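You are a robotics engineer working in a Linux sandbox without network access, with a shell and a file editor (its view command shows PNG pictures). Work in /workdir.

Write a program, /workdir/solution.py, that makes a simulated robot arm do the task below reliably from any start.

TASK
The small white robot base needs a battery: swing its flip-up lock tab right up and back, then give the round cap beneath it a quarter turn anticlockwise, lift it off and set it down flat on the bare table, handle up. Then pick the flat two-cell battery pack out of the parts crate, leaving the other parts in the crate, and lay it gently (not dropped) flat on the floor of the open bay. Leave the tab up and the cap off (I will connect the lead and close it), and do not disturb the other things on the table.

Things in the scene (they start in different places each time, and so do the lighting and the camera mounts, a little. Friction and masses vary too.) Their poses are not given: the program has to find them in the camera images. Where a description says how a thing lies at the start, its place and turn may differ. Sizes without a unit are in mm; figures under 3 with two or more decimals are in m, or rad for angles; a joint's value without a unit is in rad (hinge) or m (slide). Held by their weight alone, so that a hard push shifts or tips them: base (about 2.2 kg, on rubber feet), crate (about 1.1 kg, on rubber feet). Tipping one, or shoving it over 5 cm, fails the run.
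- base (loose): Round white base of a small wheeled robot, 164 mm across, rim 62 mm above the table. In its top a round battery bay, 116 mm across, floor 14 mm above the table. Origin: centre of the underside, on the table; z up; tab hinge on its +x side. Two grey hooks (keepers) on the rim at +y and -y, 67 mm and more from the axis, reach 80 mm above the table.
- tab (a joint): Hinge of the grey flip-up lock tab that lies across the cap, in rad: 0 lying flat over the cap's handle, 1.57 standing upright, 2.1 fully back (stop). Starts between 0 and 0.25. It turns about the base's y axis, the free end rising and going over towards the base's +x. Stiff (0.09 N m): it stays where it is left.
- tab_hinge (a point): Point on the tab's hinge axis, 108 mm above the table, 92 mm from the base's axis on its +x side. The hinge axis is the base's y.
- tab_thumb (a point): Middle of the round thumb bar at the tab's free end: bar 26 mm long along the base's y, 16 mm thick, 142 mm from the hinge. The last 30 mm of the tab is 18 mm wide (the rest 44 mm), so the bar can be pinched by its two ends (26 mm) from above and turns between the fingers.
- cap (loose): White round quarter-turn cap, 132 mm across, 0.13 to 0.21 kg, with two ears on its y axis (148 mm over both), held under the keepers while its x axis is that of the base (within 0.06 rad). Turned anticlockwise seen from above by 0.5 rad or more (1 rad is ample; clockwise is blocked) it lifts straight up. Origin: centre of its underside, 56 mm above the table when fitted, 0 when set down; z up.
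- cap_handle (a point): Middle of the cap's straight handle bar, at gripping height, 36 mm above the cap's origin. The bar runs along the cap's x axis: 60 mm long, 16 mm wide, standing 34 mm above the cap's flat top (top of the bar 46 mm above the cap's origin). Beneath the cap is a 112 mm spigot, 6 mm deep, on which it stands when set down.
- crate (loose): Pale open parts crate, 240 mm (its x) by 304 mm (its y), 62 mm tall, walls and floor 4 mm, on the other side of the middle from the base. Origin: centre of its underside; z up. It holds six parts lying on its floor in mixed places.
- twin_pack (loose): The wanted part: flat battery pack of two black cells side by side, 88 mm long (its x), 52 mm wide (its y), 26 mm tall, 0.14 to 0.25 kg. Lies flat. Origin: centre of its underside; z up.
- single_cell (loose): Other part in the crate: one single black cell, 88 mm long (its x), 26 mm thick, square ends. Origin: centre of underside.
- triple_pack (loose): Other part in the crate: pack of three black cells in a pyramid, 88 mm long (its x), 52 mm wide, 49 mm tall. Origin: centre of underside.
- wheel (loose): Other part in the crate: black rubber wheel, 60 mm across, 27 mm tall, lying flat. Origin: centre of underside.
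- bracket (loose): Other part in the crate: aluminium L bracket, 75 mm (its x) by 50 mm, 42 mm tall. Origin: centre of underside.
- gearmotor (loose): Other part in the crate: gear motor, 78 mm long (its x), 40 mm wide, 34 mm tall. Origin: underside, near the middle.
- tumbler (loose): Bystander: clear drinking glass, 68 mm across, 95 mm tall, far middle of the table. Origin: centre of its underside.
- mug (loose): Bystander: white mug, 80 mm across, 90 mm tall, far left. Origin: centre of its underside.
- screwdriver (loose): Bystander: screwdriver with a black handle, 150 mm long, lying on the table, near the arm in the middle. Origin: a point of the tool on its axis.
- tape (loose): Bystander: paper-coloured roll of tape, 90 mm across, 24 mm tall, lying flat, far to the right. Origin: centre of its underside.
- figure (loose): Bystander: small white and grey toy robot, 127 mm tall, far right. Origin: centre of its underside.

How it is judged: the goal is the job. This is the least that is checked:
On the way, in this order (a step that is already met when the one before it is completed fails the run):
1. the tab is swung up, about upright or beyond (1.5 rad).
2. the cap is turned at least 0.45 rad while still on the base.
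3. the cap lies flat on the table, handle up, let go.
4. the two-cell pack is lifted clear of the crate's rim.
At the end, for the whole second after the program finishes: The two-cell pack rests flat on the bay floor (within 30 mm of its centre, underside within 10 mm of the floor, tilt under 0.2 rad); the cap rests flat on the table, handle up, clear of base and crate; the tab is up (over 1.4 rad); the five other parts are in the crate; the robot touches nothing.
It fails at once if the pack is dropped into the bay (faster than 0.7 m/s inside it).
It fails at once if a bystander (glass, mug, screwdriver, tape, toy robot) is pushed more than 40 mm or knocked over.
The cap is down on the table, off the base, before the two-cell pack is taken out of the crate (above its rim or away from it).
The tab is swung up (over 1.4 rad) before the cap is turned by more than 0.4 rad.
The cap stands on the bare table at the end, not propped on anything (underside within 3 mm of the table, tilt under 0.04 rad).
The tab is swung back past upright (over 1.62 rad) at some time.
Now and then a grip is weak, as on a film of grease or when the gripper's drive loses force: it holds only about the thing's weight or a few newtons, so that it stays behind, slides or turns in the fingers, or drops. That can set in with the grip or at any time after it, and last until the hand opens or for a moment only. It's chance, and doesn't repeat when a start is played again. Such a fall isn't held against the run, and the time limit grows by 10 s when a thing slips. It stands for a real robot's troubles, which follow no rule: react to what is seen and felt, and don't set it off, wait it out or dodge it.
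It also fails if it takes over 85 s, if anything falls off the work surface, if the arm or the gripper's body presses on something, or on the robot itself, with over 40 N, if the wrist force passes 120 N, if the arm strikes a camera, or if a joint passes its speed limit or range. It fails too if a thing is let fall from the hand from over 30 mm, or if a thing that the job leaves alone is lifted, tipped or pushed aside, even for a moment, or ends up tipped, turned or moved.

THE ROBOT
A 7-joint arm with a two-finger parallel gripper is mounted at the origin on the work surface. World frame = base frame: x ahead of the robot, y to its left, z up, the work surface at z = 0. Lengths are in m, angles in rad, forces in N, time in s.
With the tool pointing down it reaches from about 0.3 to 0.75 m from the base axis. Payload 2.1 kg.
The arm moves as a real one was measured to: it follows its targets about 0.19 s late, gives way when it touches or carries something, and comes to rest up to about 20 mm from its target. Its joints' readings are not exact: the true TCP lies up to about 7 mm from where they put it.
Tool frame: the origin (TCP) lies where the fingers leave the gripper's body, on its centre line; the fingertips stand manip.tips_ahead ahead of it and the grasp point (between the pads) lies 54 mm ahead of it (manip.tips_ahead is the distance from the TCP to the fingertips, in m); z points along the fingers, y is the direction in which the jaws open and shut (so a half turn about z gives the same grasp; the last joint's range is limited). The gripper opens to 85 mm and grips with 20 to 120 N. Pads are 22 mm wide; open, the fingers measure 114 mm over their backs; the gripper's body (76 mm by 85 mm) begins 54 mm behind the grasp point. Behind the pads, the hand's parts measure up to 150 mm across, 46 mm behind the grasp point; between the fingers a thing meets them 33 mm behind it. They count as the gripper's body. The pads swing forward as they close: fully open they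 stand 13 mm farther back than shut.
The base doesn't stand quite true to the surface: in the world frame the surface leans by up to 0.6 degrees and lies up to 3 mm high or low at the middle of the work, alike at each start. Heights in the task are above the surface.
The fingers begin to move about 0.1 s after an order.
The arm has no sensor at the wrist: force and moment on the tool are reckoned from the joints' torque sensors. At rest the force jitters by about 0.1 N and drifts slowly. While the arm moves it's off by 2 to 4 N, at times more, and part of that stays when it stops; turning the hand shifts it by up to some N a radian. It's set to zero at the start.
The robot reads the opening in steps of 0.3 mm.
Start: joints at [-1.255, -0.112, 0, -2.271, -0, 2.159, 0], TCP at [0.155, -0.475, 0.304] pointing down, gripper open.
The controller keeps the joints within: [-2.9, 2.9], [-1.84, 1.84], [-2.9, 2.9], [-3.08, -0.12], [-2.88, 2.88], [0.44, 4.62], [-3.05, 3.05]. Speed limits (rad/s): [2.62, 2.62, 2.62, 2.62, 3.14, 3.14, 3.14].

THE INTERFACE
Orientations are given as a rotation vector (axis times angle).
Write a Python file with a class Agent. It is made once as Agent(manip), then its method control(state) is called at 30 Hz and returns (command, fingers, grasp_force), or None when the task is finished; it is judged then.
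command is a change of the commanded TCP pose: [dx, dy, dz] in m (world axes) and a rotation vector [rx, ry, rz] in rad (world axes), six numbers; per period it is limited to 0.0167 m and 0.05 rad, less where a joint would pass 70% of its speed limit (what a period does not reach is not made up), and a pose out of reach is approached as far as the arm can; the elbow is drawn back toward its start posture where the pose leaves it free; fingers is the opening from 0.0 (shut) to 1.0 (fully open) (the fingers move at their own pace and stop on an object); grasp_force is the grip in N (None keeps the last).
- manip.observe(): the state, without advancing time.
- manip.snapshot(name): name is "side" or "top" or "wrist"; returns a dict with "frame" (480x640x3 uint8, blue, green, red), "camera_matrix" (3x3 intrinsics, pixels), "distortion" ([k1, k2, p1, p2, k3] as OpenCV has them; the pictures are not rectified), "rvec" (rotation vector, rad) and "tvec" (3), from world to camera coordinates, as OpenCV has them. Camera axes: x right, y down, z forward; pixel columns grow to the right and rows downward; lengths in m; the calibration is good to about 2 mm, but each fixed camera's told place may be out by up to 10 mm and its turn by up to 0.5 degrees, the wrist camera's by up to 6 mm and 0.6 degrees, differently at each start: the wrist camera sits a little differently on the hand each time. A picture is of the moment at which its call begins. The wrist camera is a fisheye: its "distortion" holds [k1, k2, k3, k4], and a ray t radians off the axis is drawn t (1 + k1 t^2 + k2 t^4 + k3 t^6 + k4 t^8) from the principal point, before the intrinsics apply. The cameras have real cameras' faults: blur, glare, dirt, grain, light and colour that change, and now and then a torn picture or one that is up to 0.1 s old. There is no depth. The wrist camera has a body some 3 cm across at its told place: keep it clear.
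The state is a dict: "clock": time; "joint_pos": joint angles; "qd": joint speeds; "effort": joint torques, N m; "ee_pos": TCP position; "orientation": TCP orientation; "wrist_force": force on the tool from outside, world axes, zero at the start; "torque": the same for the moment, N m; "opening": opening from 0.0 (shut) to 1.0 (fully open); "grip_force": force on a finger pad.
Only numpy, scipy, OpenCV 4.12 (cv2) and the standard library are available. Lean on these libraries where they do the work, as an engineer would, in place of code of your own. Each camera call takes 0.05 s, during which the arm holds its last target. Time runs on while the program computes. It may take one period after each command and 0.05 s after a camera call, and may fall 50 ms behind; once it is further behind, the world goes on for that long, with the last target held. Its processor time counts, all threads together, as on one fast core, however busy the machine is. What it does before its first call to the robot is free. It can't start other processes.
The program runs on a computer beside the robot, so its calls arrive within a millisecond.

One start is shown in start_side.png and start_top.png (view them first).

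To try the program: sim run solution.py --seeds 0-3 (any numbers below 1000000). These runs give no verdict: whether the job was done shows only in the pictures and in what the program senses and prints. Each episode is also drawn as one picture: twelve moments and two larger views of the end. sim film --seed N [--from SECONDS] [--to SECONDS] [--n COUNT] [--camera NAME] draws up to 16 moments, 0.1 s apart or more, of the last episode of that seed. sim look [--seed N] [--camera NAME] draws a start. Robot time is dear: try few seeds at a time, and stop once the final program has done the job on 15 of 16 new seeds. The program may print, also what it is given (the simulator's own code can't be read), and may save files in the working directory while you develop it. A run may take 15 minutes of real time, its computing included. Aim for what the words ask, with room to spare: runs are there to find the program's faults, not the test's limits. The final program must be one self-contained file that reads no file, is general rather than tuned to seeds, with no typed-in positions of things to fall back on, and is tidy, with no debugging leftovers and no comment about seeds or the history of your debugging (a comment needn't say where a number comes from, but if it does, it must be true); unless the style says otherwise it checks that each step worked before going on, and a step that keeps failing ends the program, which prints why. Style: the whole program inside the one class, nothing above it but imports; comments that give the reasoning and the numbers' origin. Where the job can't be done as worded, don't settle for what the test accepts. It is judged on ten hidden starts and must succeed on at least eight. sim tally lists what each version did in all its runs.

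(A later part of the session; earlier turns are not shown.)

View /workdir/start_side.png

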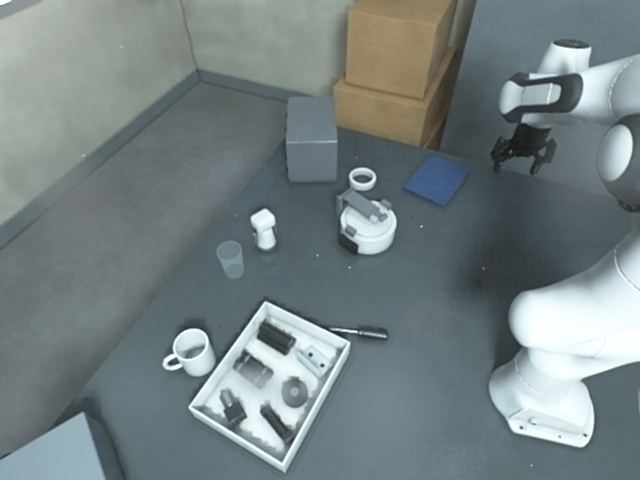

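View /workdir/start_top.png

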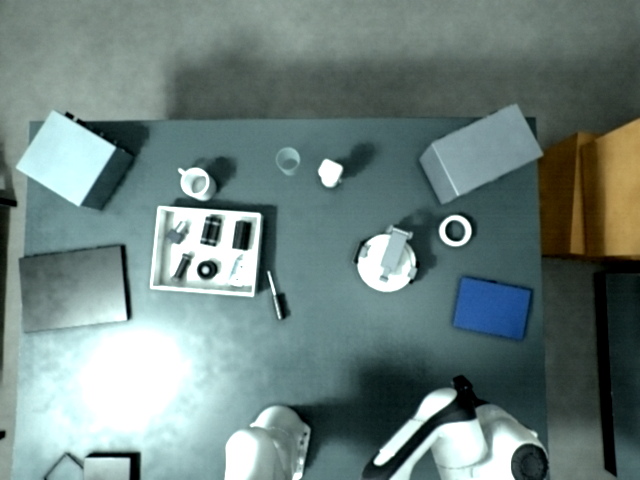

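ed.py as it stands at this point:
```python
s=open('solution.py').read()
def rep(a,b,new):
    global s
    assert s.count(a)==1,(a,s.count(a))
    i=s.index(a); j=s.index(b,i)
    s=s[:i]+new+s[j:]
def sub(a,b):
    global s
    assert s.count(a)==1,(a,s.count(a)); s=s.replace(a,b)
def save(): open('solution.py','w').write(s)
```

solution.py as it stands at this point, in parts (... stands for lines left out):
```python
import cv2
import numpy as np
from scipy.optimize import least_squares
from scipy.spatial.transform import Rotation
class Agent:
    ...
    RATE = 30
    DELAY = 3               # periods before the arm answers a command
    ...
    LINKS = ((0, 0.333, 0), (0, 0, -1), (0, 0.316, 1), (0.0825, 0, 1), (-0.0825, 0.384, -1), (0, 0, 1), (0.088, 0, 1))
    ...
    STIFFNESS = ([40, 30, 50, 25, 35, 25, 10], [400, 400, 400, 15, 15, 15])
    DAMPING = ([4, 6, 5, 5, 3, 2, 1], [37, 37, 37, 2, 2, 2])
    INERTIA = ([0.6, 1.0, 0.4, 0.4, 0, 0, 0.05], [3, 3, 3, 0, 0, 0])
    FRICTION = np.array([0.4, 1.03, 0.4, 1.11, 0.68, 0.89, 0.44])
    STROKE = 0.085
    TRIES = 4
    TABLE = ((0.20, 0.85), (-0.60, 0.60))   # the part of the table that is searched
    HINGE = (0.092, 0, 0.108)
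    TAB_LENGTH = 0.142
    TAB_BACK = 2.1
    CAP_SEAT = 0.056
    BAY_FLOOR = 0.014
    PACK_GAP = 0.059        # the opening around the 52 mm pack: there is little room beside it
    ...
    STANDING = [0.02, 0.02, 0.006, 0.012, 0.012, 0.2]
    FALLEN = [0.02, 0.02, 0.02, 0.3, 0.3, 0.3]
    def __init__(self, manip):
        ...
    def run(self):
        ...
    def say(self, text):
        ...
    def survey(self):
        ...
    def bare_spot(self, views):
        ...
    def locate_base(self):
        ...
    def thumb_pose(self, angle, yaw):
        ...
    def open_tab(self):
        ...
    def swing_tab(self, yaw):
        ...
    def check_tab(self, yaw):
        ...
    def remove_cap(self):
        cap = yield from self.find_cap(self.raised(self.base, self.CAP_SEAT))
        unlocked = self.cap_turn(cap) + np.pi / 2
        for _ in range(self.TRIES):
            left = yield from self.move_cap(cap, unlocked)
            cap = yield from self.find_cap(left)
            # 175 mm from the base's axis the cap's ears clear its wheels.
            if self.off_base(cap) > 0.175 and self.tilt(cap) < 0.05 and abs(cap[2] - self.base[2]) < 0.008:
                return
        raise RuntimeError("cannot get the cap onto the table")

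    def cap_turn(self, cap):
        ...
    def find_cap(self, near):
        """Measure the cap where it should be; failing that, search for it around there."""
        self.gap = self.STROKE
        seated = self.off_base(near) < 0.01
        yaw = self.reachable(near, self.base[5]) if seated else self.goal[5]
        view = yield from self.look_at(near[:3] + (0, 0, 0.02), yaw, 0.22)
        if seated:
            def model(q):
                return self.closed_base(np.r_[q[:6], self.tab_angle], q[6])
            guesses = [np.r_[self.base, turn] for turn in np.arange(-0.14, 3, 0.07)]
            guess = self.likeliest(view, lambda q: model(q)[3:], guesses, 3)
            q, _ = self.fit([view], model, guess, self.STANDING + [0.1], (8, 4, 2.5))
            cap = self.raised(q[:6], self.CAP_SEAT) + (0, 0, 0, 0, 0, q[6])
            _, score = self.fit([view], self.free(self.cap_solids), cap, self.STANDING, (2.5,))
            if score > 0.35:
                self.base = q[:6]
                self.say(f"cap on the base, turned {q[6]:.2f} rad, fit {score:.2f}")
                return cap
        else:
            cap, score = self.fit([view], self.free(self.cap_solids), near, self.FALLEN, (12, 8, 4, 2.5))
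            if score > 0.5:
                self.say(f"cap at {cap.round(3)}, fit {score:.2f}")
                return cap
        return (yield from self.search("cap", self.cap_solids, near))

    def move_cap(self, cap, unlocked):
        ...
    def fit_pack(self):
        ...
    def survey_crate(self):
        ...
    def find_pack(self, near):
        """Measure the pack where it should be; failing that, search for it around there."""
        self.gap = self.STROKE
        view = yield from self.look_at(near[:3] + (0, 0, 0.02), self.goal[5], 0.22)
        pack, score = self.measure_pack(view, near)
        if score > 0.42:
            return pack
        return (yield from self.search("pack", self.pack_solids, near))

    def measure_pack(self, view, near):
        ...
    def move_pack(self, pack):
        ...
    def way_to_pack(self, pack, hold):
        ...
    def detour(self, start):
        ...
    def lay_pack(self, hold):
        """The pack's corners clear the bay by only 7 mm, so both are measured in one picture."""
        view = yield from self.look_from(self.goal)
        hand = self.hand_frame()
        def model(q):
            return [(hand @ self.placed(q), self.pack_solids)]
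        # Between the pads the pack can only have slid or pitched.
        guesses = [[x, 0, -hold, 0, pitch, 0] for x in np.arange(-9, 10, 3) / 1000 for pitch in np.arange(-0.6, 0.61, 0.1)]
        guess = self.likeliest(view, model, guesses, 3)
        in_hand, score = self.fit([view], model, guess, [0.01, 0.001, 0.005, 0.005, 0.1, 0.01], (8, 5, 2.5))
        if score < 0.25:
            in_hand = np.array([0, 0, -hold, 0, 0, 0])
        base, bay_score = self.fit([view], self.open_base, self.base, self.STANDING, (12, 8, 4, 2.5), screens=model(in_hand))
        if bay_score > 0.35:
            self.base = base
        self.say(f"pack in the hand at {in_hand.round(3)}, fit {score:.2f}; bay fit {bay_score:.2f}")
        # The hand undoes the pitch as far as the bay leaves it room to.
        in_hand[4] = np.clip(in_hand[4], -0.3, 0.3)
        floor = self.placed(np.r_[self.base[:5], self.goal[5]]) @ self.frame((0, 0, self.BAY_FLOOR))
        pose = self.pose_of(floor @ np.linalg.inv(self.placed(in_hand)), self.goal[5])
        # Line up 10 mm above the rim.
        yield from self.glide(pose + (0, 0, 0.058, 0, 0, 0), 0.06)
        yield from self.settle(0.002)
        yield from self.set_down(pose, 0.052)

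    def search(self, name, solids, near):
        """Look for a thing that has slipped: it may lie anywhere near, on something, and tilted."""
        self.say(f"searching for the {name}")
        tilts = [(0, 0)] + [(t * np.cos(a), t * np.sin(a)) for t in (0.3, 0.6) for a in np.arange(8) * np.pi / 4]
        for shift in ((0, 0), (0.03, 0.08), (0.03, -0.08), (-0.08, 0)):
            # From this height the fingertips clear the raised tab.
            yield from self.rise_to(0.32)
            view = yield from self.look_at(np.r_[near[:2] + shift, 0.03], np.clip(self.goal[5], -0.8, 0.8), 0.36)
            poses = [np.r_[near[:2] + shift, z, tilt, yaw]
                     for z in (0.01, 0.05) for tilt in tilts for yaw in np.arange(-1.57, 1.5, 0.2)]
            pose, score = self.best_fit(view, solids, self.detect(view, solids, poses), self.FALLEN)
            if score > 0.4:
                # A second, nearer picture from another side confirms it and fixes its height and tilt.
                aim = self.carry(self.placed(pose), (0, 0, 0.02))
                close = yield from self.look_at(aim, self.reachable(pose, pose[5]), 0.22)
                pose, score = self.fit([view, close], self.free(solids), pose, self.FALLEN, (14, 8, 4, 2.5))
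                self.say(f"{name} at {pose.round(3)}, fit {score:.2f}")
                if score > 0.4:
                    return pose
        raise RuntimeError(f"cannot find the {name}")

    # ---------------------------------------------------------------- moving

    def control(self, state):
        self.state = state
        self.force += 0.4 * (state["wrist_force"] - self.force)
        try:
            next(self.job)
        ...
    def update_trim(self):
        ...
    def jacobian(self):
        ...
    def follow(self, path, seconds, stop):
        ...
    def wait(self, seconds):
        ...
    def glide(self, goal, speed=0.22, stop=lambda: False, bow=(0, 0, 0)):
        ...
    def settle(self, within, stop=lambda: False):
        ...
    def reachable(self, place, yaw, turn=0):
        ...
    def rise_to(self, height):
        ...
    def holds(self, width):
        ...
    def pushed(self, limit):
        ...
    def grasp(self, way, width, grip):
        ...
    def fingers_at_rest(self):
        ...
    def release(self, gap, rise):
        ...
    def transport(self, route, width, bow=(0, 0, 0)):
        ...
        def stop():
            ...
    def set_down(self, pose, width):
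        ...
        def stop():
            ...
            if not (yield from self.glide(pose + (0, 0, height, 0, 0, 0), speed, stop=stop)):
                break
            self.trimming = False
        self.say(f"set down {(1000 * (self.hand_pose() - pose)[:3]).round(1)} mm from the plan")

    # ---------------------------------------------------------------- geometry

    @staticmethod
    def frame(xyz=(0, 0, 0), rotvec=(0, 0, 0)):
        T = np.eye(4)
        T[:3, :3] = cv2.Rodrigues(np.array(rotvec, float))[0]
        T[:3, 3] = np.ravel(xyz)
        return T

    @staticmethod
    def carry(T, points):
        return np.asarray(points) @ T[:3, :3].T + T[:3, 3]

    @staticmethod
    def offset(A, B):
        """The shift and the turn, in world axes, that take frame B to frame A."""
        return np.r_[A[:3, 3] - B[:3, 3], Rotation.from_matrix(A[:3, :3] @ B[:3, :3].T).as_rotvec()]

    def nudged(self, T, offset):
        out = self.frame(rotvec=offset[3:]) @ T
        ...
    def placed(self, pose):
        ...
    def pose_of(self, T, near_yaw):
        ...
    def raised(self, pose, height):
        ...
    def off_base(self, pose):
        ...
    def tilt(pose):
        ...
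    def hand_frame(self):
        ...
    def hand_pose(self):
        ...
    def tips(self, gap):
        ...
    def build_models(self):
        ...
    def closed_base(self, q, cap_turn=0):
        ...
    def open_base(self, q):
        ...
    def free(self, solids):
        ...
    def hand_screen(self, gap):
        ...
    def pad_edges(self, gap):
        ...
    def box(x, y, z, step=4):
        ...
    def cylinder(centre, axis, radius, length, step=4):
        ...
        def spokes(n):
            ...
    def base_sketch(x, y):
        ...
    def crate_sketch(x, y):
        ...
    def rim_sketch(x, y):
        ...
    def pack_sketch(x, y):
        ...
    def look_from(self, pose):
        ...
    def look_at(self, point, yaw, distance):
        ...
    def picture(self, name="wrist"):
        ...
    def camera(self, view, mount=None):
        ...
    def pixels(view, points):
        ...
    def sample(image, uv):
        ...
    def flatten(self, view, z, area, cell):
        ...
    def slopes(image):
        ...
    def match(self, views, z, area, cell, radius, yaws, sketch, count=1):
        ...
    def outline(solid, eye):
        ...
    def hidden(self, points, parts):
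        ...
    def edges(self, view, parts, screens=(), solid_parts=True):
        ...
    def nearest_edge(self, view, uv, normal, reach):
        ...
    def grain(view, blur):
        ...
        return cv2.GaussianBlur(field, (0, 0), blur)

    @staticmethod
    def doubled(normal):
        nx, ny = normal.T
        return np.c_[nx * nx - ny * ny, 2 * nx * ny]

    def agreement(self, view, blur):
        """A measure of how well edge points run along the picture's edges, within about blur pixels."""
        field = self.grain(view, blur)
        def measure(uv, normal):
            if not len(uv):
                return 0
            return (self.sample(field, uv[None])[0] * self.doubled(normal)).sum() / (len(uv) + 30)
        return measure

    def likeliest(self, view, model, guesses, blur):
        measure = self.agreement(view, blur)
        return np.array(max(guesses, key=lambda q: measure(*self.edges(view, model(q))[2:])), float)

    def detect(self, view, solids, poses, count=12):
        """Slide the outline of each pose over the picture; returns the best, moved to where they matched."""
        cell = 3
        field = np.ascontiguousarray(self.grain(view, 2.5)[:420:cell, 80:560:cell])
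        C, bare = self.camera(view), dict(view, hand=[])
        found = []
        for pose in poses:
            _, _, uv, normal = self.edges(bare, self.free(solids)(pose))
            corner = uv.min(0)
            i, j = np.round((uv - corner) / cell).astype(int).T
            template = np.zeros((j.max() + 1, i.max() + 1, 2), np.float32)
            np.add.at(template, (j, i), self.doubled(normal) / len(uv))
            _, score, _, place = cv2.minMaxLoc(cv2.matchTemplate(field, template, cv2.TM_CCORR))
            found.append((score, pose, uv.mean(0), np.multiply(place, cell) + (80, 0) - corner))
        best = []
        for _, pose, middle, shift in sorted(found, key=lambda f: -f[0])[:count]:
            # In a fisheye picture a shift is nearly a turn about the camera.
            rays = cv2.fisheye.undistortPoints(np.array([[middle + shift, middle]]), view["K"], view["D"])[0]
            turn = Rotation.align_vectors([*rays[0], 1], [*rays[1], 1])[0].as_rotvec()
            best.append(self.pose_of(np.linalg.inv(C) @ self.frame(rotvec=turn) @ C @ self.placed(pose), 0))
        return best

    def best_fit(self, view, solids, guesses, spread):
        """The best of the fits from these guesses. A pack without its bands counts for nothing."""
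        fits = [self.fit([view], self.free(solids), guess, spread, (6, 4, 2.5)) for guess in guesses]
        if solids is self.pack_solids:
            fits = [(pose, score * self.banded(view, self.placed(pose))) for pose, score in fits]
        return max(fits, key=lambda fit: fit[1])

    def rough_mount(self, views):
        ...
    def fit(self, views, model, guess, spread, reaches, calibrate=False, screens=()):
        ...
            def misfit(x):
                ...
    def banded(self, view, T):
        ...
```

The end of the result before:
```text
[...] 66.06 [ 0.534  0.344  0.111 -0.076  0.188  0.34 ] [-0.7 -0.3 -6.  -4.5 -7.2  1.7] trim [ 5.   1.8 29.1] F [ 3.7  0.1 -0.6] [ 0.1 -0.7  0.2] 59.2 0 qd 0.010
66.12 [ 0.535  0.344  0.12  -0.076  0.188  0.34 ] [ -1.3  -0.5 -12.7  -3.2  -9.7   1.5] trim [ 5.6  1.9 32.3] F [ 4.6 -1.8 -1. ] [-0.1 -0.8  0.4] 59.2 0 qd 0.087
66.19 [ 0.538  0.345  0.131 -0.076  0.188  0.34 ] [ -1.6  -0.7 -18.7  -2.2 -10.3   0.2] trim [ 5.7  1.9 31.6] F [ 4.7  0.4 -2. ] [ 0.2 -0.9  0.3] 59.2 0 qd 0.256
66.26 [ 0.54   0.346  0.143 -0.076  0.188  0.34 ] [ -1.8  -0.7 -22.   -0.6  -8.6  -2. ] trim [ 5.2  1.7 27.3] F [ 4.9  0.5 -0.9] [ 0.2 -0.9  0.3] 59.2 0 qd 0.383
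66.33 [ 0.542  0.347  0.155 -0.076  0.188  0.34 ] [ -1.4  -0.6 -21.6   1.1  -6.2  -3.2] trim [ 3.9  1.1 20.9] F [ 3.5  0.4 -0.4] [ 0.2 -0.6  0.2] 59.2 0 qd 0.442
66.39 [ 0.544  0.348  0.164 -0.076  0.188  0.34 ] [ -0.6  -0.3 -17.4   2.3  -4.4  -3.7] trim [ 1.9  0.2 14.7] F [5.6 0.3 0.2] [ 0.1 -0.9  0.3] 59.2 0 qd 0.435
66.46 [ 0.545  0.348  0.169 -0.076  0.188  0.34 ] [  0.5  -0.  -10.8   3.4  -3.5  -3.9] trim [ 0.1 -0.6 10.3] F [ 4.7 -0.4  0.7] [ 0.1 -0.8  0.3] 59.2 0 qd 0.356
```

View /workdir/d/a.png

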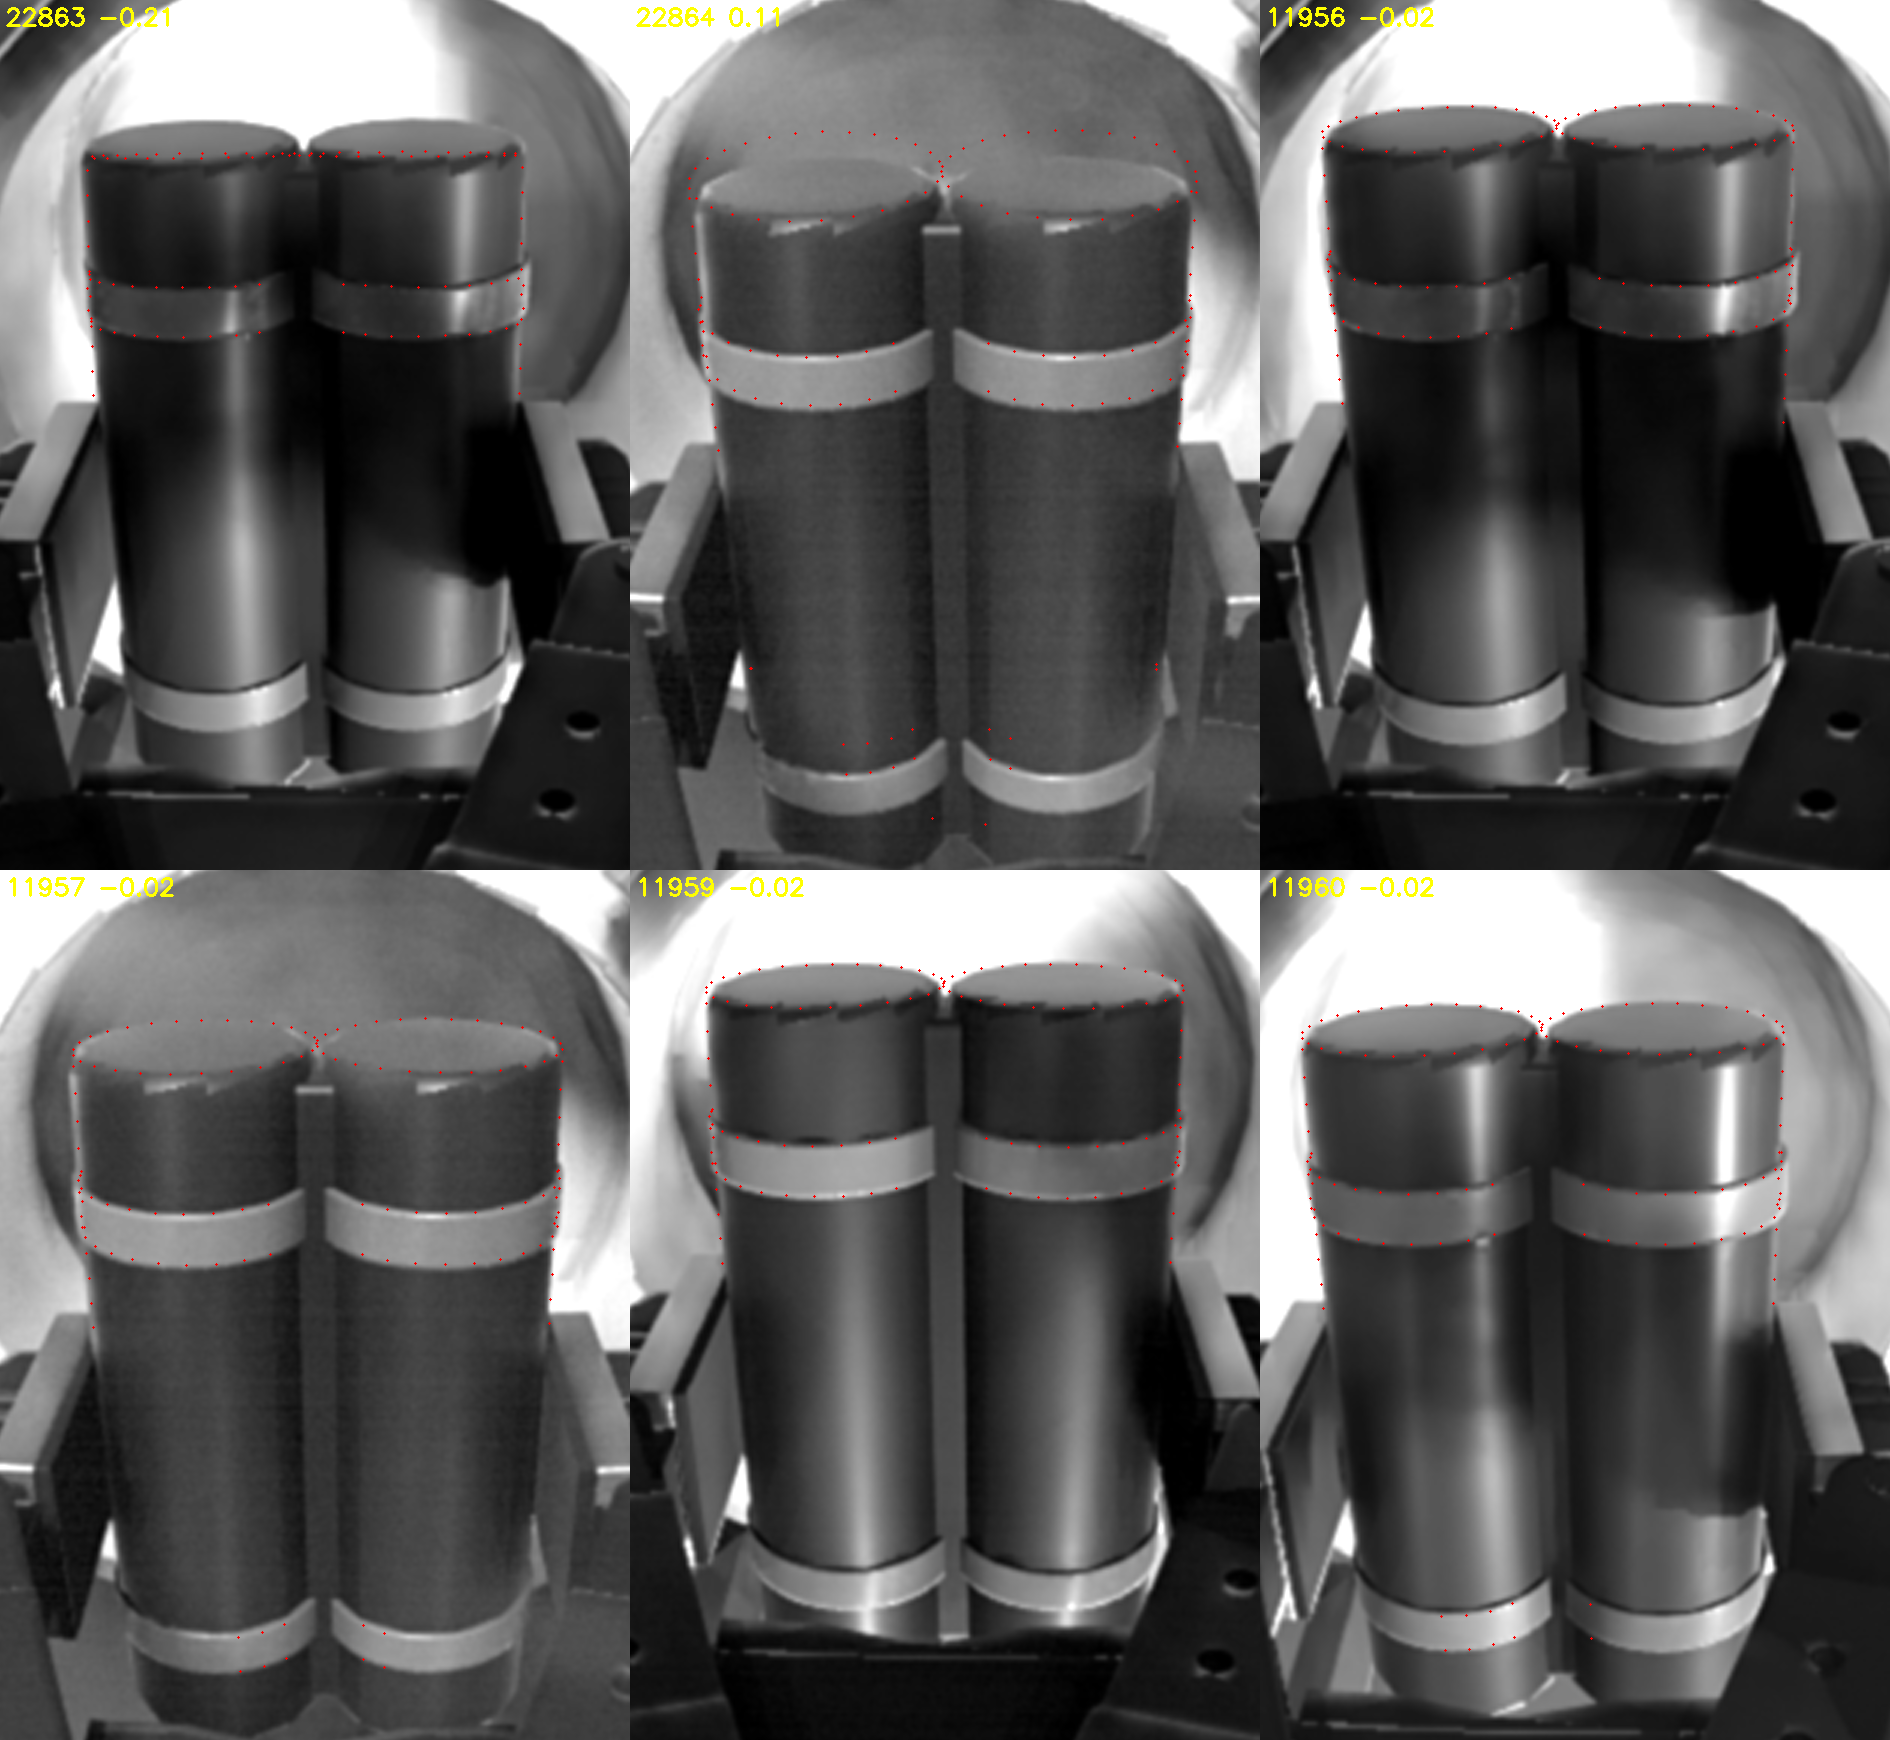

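```bash
cd /workdir && cat > t6.py <<'E'
import sys,pickle,cv2,numpy as np,time
from solution import Agent
np.set_printoptions(precision=3,suppress=True,linewidth=200)
A=Agent.__new__(Agent); A.build_models()
for id in sys.argv[1:]:
    log,F=pickle.load(open(f'd/r{id}.pk','rb'))
    for i,f in enumerate(F):
        if i+1<len(F) and len(F[i+1]['screens']):
            A.mount=f['mount'];v=dict(f['views'][-1],hand=[])
            hand=v['tool']@A.frame(rotvec=(np.pi,0,0)); hold=.076
            model=lambda q:[(hand@A.placed(q),A.pack_solids)]
            t=time.time()
            out=[]
            for pitch in np.arange(-.6,.61,.15):
                g=A.likeliest(v,model,[[x,0,-hold+.002,0,pitch,0] for x in np.arange(-9,10,1.5)/1000],2)
                q,sc=A.fit([v],model,g,[0.01, 0.001, 0.005, 0.005, 0.1, 0.01],(6,4,2.5)); out.append((round(q[4],2),round(float(sc),2)))
            print(id,[(float(a),b) for a,b in out],time.time()-t)
            t=time.time()
            g=A.likeliest(v,model,[[x, 0, -hold+.002, 0, pitch, 0] for x in np.arange(-9, 10, 1.5) / 1000 for pitch in np.arange(-0.6, 0.61, 0.1)],2)
            print('   ',g,A.fit([v],model,g,[0.01, 0.001, 0.005, 0.005, 0.1, 0.01],(6,4,2.5)),time.time()-t)
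E
python3 t6.py 22863 22864 11956 11957 11959 11960 10445; python3 - <<'E'
import pickle
for id in (22861,22863,22864,22865):
    _,F=pickle.load(open(f'/workdir/d/r{id}.pk','rb'))
    s={}
    for i,f in enumerate(F): s.setdefault(round(f['views'][-1]['t'],1),[]).append(i)
    print(id,{k:(v[0],v[-1]) for k,v in s.items()})
E
```

```text
22863 [(-0.57, 0.28), (-0.36, 0.33), (-0.22, 0.4), (-0.17, 0.44), (-0.03, 0.65), (0.14, 0.41), (0.29, 0.28), (0.47, 0.26), (0.6, 0.25)] 0.7321727275848389
    [ 0.004  0.    -0.074  0.    -0.2    0.   ] (array([ 0.004, -0.   , -0.074, -0.   , -0.195,  0.005]), np.float32(0.41082296)) 0.4568667411804199
22864 [(-0.54, 0.19), (-0.4, 0.23), (-0.22, 0.34), (-0.15, 0.37), (-0.02, 0.61), (0.12, 0.41), (0.28, 0.25), (0.44, 0.18), (0.6, 0.19)] 0.8151021003723145
    [ 0.002  0.    -0.074  0.    -0.     0.   ] (array([ 0.001, -0.   , -0.074, -0.   , -0.02 ,  0.   ]), np.float32(0.60884535)) 0.4227418899536133
11956 [(-0.58, 0.17), (-0.33, 0.37), (-0.29, 0.38), (-0.17, 0.34), (-0.01, 0.62), (0.12, 0.43), (0.27, 0.28), (0.45, 0.25), (0.62, 0.18)] 0.702242374420166
    [-0.003  0.    -0.074  0.    -0.     0.   ] (array([-0.003, -0.   , -0.072, -0.   , -0.008,  0.008]), np.float32(0.61590487)) 0.4294435977935791
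11957 [(-0.52, 0.19), (-0.28, 0.25), (-0.22, 0.33), (-0.15, 0.37), (-0.01, 0.56), (0.12, 0.4), (0.24, 0.25), (0.44, 0.22), (0.61, 0.18)] 0.7320413589477539
    [ 0.     0.    -0.074  0.    -0.     0.   ] (array([-0.   , -0.   , -0.074, -0.   , -0.014,  0.002]), np.float32(0.5617178)) 0.4733567237854004
11959 [(-0.57, 0.22), (-0.34, 0.35), (-0.2, 0.41), (-0.17, 0.39), (-0.02, 0.65), (0.12, 0.43), (0.31, 0.26), (0.47, 0.23), (0.6, 0.18)] 0.6476125717163086
    [-0.002  0.    -0.074  0.    -0.     0.   ] (array([-0.001, -0.   , -0.073,  0.   , -0.02 ,  0.011]), np.float32(0.6476867)) 0.4319436550140381
11960 [(-0.55, 0.3), (-0.37, 0.32), (-0.22, 0.36), (-0.15, 0.39), (-0.02, 0.63), (0.11, 0.39), (0.27, 0.26), (0.47, 0.2), (0.61, 0.22)] 0.6550836563110352
    [-0.002  0.    -0.074  0.    -0.     0.   ] (array([-0.001, -0.   , -0.074,  0.   , -0.019,  0.011]), np.float32(0.6341789)) 0.43024253845214844
22861 {3.1: (0, 0), 5.6: (1, 1), 7.4: (2, 2), 15.0: (3, 4), 16.5: (5, 6), 25.3: (7, 7), 27.1: (8, 19), 35.4: (20, 20), 38.5: (21, 24), 40.3: (25, 27), 46.8: (28, 30), 48.8: (31, 42), 53.8: (43, 54), 60.2: (55, 66), 66.7: (67, 78)}
22863 {6.5: (0, 0), 8.9: (1, 1), 11.0: (2, 2), 18.5: (3, 4), 19.8: (5, 6), 28.0: (7, 7), 30.2: (8, 19), 35.0: (20, 20), 42.2: (21, 21), 45.0: (22, 25), 47.2: (26, 28), 54.9: (29, 31), 55.9: (32, 34), 62.6: (35, 36), 67.8: (37, 39)}
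22864 {6.0: (0, 0), 8.9: (1, 1), 10.7: (2, 2), 18.7: (3, 4), 20.1: (5, 6), 28.5: (7, 7), 30.6: (8, 19), 37.0: (20, 20), 45.1: (21, 21), 47.9: (22, 25), 50.0: (26, 28), 59.4: (29, 31), 60.7: (32, 34), 67.3: (35, 36), 73.2: (37, 39)}
22865 {3.1: (0, 0), 5.3: (1, 1), 7.1: (2, 2), 14.9: (3, 4), 16.3: (5, 6), 25.8: (7, 8), 36.1: (9, 9), 39.0: (10, 13), 41.0: (14, 16), 50.3: (17, 19), 52.3: (20, 31), 58.8: (32, 43), 66.0: (44, 55), 72.7: (56, 67)}
```

```bash
cd /workdir && cp solution.py d/before_search.py && cat > e1.py <<'E'
from ed import *
rep('    def search(self, name, solids, near):','    # ---------------------------------------------------------------- moving','''    def search(self, name, solids, view, near):
        """Look for a thing that has slipped: first in the picture at hand, then from higher up."""
        self.say(f"searching for the {name}")
        for shift in (None, (0, 0), (0.03, 0.08), (0.03, -0.08)):
            if shift:
                # From this height the fingertips clear the raised tab.
                yield from self.rise_to(0.32)
                view = yield from self.look_at(np.r_[near[:2] + shift, 0.03], np.clip(self.goal[5], -0.8, 0.8), 0.38)
            pose, score = self.first_good(self.fallen_fits(view, solids, near))
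            if score > 0.38:
                # A second picture from right above confirms it, and fixes its height and tilt.
                aim = self.carry(self.placed(pose), (0, 0, 0.02))
                close = yield from self.look_at(aim, self.reachable(pose, pose[5]), 0.24)
                pose, score = self.fit([view, close], self.free(solids), pose, self.FALLEN, (10, 6, 4, 2.5))
                self.say(f"{name} at {pose.round(3)}, fit {score:.2f}")
                if score > 0.4:
                    return pose
        raise RuntimeError(f"cannot find the {name}")

    def fallen_fits(self, view, solids, near):
        """Fits of the cap or the pack within 0.14 m of near, the likelier ways of lying first."""
        all_round = np.arange(-1.57, 1.5, 0.16)
        # The cap's sketch is round and tells no yaw.
        sketch, top, radius, yaws, turns = ((self.cap_sketch, 0.012, 0.07, [0], all_round) if solids is self.cap_solids
                                            else (self.pack_sketch, 0.022, 0.055, all_round, [0]))
        area = [(c - 0.14, c + 0.14) for c in near[:2]]
        leaning = [(t * np.cos(a), t * np.sin(a)) for t in (0.2, 0.45) for a in np.arange(8) * np.pi / 4]
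        # Level on the table or the crate's floor, or on the base; else propped on something.
        for height, tilted in ((0.002, False), (0.06, False), (0.015, True), (0.035, True), (0.065, True)):
            z = self.base[2] + height
            for _, x, y, yaw in self.match([view], z + top, area, 0.003, radius, yaws, sketch, 2):
                guesses = [[x, y, z, *tilt, yaw + turn] for tilt in (leaning if tilted else [(0, 0)]) for turn in turns]
                guess = self.likeliest(view, self.free(solids), guesses, 3)
                yield self.best_fit(view, solids, [guess], self.FALLEN if tilted else self.STANDING)

''')
sub('self.search("cap", self.cap_solids, near)','self.search("cap", self.cap_solids, view, near)')
sub('self.search("pack", self.pack_solids, near)','self.search("pack", self.pack_solids, view, near)')
rep('    @staticmethod\n    def grain(view, blur):','    def likeliest(','''    def agreement(self, view, blur):
        """A measure of how well edge points run along the picture's edges, within about blur pixels."""
        # Doubling the angles makes both signs of an edge count, and clutter cancel.
        def doubled(x, y):
            return np.stack([x * x - y * y, 2 * x * y], -1)
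        gy, gx = np.gradient(view["grey"])
        field = cv2.GaussianBlur(doubled(gx, gy) / (gx * gx + gy * gy + 9)[..., None], (0, 0), blur)
        def measure(uv, normal):
            if not len(uv):
                return 0
            return (self.sample(field, uv[None])[0] * doubled(*normal.T)).sum() / (len(uv) + 30)
        return measure

''')
rep('    def detect(self','    def best_fit(','''    @staticmethod
    def first_good(fits):
        """The first fit that finds over half of its edges, which wrong ones did not; else the best."""
        tried = []
        for fit in fits:
            tried.append(fit)
            if fit[1] > 0.52:
                break
        return max(tried, key=lambda fit: fit[1])

''')
sub('''    @staticmethod
    def crate_sketch''','''    @staticmethod
    def cap_sketch(x, y):
        return np.hypot(x, y) < 66

    @staticmethod
    def crate_sketch''')
rep('        # Between the pads the pack can only have slid or pitched.','        base, bay_score =','''        # Both bands are needed to tell the pitch, and the hand's generous screen would hide one.
        unscreened = dict(view, hand=[])
        def fit_at(pitch):
            # Between the pads the pack can only have slid or pitched.
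            guesses = [[x, 0, -hold, 0, pitch, 0] for x in np.arange(-12, 13, 1.5) / 1000]
            guess = self.likeliest(unscreened, model, guesses, 2)
            return self.fit([unscreened], model, guess, [0.01, 0.001, 0.005, 0.005, 0.1, 0.01], (6, 4, 2.5))
        in_hand, score = self.first_good(map(fit_at, sorted(np.arange(-6, 7) / 10, key=abs)))
        if score < 0.35:
            in_hand = np.array([0, 0, -hold, 0, 0, 0])
''')
sub('''            # 175 mm from the base's axis the cap's ears clear its wheels.
            if self.off_base(cap) > 0.175 and self.tilt(cap) < 0.05 and abs(cap[2] - self.base[2]) < 0.008:
''','''            # Only the chosen spot is known to be bare: a cap that fell elsewhere is moved again.
            if np.hypot(*(cap[:2] - self.spot)) < 0.02 and self.tilt(cap) < 0.07 and abs(cap[2] - self.base[2]) < 0.008:
''')
save()
E
python3 e1.py && cat > t7.py <<'E'
import sys,pickle,cv2,numpy as np,time
from solution import Agent
np.set_printoptions(precision=3,suppress=True,linewidth=200)
A=Agent.__new__(Agent); A.build_models()
for id,i0,idx,name in ((22861,7,(7,8),'cap'),(22863,7,(7,8),'cap'),(22864,7,(7,8),'cap'),(22861,30,(30,31,43,55),'pack'),(22865,19,(19,20,32,44),'pack')):
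    log,F=pickle.load(open(f'd/r{id}.pk','rb'))
    A.base=F[5]['q'][:6]; near=F[i0]['guess']
    for i in idx:
        A.mount=F[i]['mount'];v=F[i]['views'][-1]; t=time.time()
        fits=list(A.fallen_fits(v,getattr(A,name+'_solids'),near)); t=time.time()-t
        print(id,i,name,near[:3],'->',*A.first_good(fits),np.array([f[1] for f in fits]).round(2),round(t,1))
E
python3 t7.py
```

```text
22861 7 cap [ 0.358 -0.229  0.001] -> [ 0.336 -0.23   0.002 -0.001  0.011 -1.378] 0.6581137 [0.66 0.13 0.01 0.12 0.49 0.17 0.21 0.21 0.09 0.13] 4.7
22861 8 cap [ 0.358 -0.229  0.001] -> [ 0.335 -0.231  0.002 -0.004  0.006 -1.32 ] 0.7959993 [0.8  0.16 0.19 0.03 0.79 0.25 0.52 0.   0.36 0.04] 3.6
22863 7 cap [0.412 0.31  0.005] -> [ 0.369  0.31   0.005  0.002 -0.002  1.108] 0.6727664 [0.67 0.26 0.18 0.13 0.42 0.18 0.23 0.19 0.33 0.25] 3.5
22863 8 cap [0.412 0.31  0.005] -> [ 0.369  0.308  0.005 -0.004 -0.     1.091] 0.80705297 [0.81 0.22 0.19 0.17 0.79 0.27 0.55 0.33 0.23 0.3 ] 3.9
22864 7 cap [0.416 0.298 0.004] -> [0.371 0.275 0.005 0.001 0.001 1.141] 0.7065715 [0.71 0.21 0.29 0.   0.47 0.29 0.27 0.18 0.33 0.08] 4.1
22864 8 cap [0.416 0.298 0.004] -> [ 0.371  0.273  0.006 -0.007 -0.006  1.116] 0.8144193 [0.81 0.29 0.2  0.13 0.79 0.29 0.48 0.17 0.28 0.16] 4.0
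22861 30 pack [0.52  0.141 0.001] -> [ 0.511  0.236  0.007  0.    -0.    -0.412] 0.48353532 [0.48 0.   0.   0.   0.41 0.   0.   0.   0.   0.  ] 2.2
22861 31 pack [0.52  0.141 0.001] -> [ 0.514  0.24   0.005  0.     0.001 -0.414] 0.7871607 [0.79 0.   0.   0.   0.63 0.   0.72 0.   0.   0.24] 2.1
22861 43 pack [0.52  0.141 0.001] -> [ 0.512  0.24   0.005  0.     0.001 -0.416] 0.76430196 [0.76 0.19 0.28 0.   0.75 0.   0.   0.   0.   0.  ] 2.1
22861 55 pack [0.52  0.141 0.001] -> [ 0.514  0.241  0.006  0.001 -0.001 -0.42 ] 0.8028413 [0.8  0.   0.   0.   0.82 0.   0.6  0.   0.   0.  ] 2.0
22865 19 pack [ 0.506 -0.105  0.001] -> [ 0.516 -0.098  0.005  0.    -0.001  0.24 ] 0.0 [0. 0. 0. 0. 0. 0. 0. 0. 0. 0.] 2.2
22865 20 pack [ 0.506 -0.105  0.001] -> [ 0.487 -0.07   0.023 -0.049  0.158 -1.416] 0.23718236 [0.   0.   0.   0.   0.   0.   0.   0.24 0.   0.  ] 2.1
22865 32 pack [ 0.506 -0.105  0.001] -> [ 0.511 -0.093  0.009 -0.157  0.057  0.247] 0.41881308 [0.33 0.   0.   0.   0.42 0.   0.   0.   0.   0.  ] 2.8
22865 44 pack [ 0.506 -0.105  0.001] -> [ 0.514 -0.092  0.002 -0.001  0.001  0.154] 0.24456836 [0.24 0.   0.   0.   0.   0.   0.   0.23 0.   0.  ] 1.9
```

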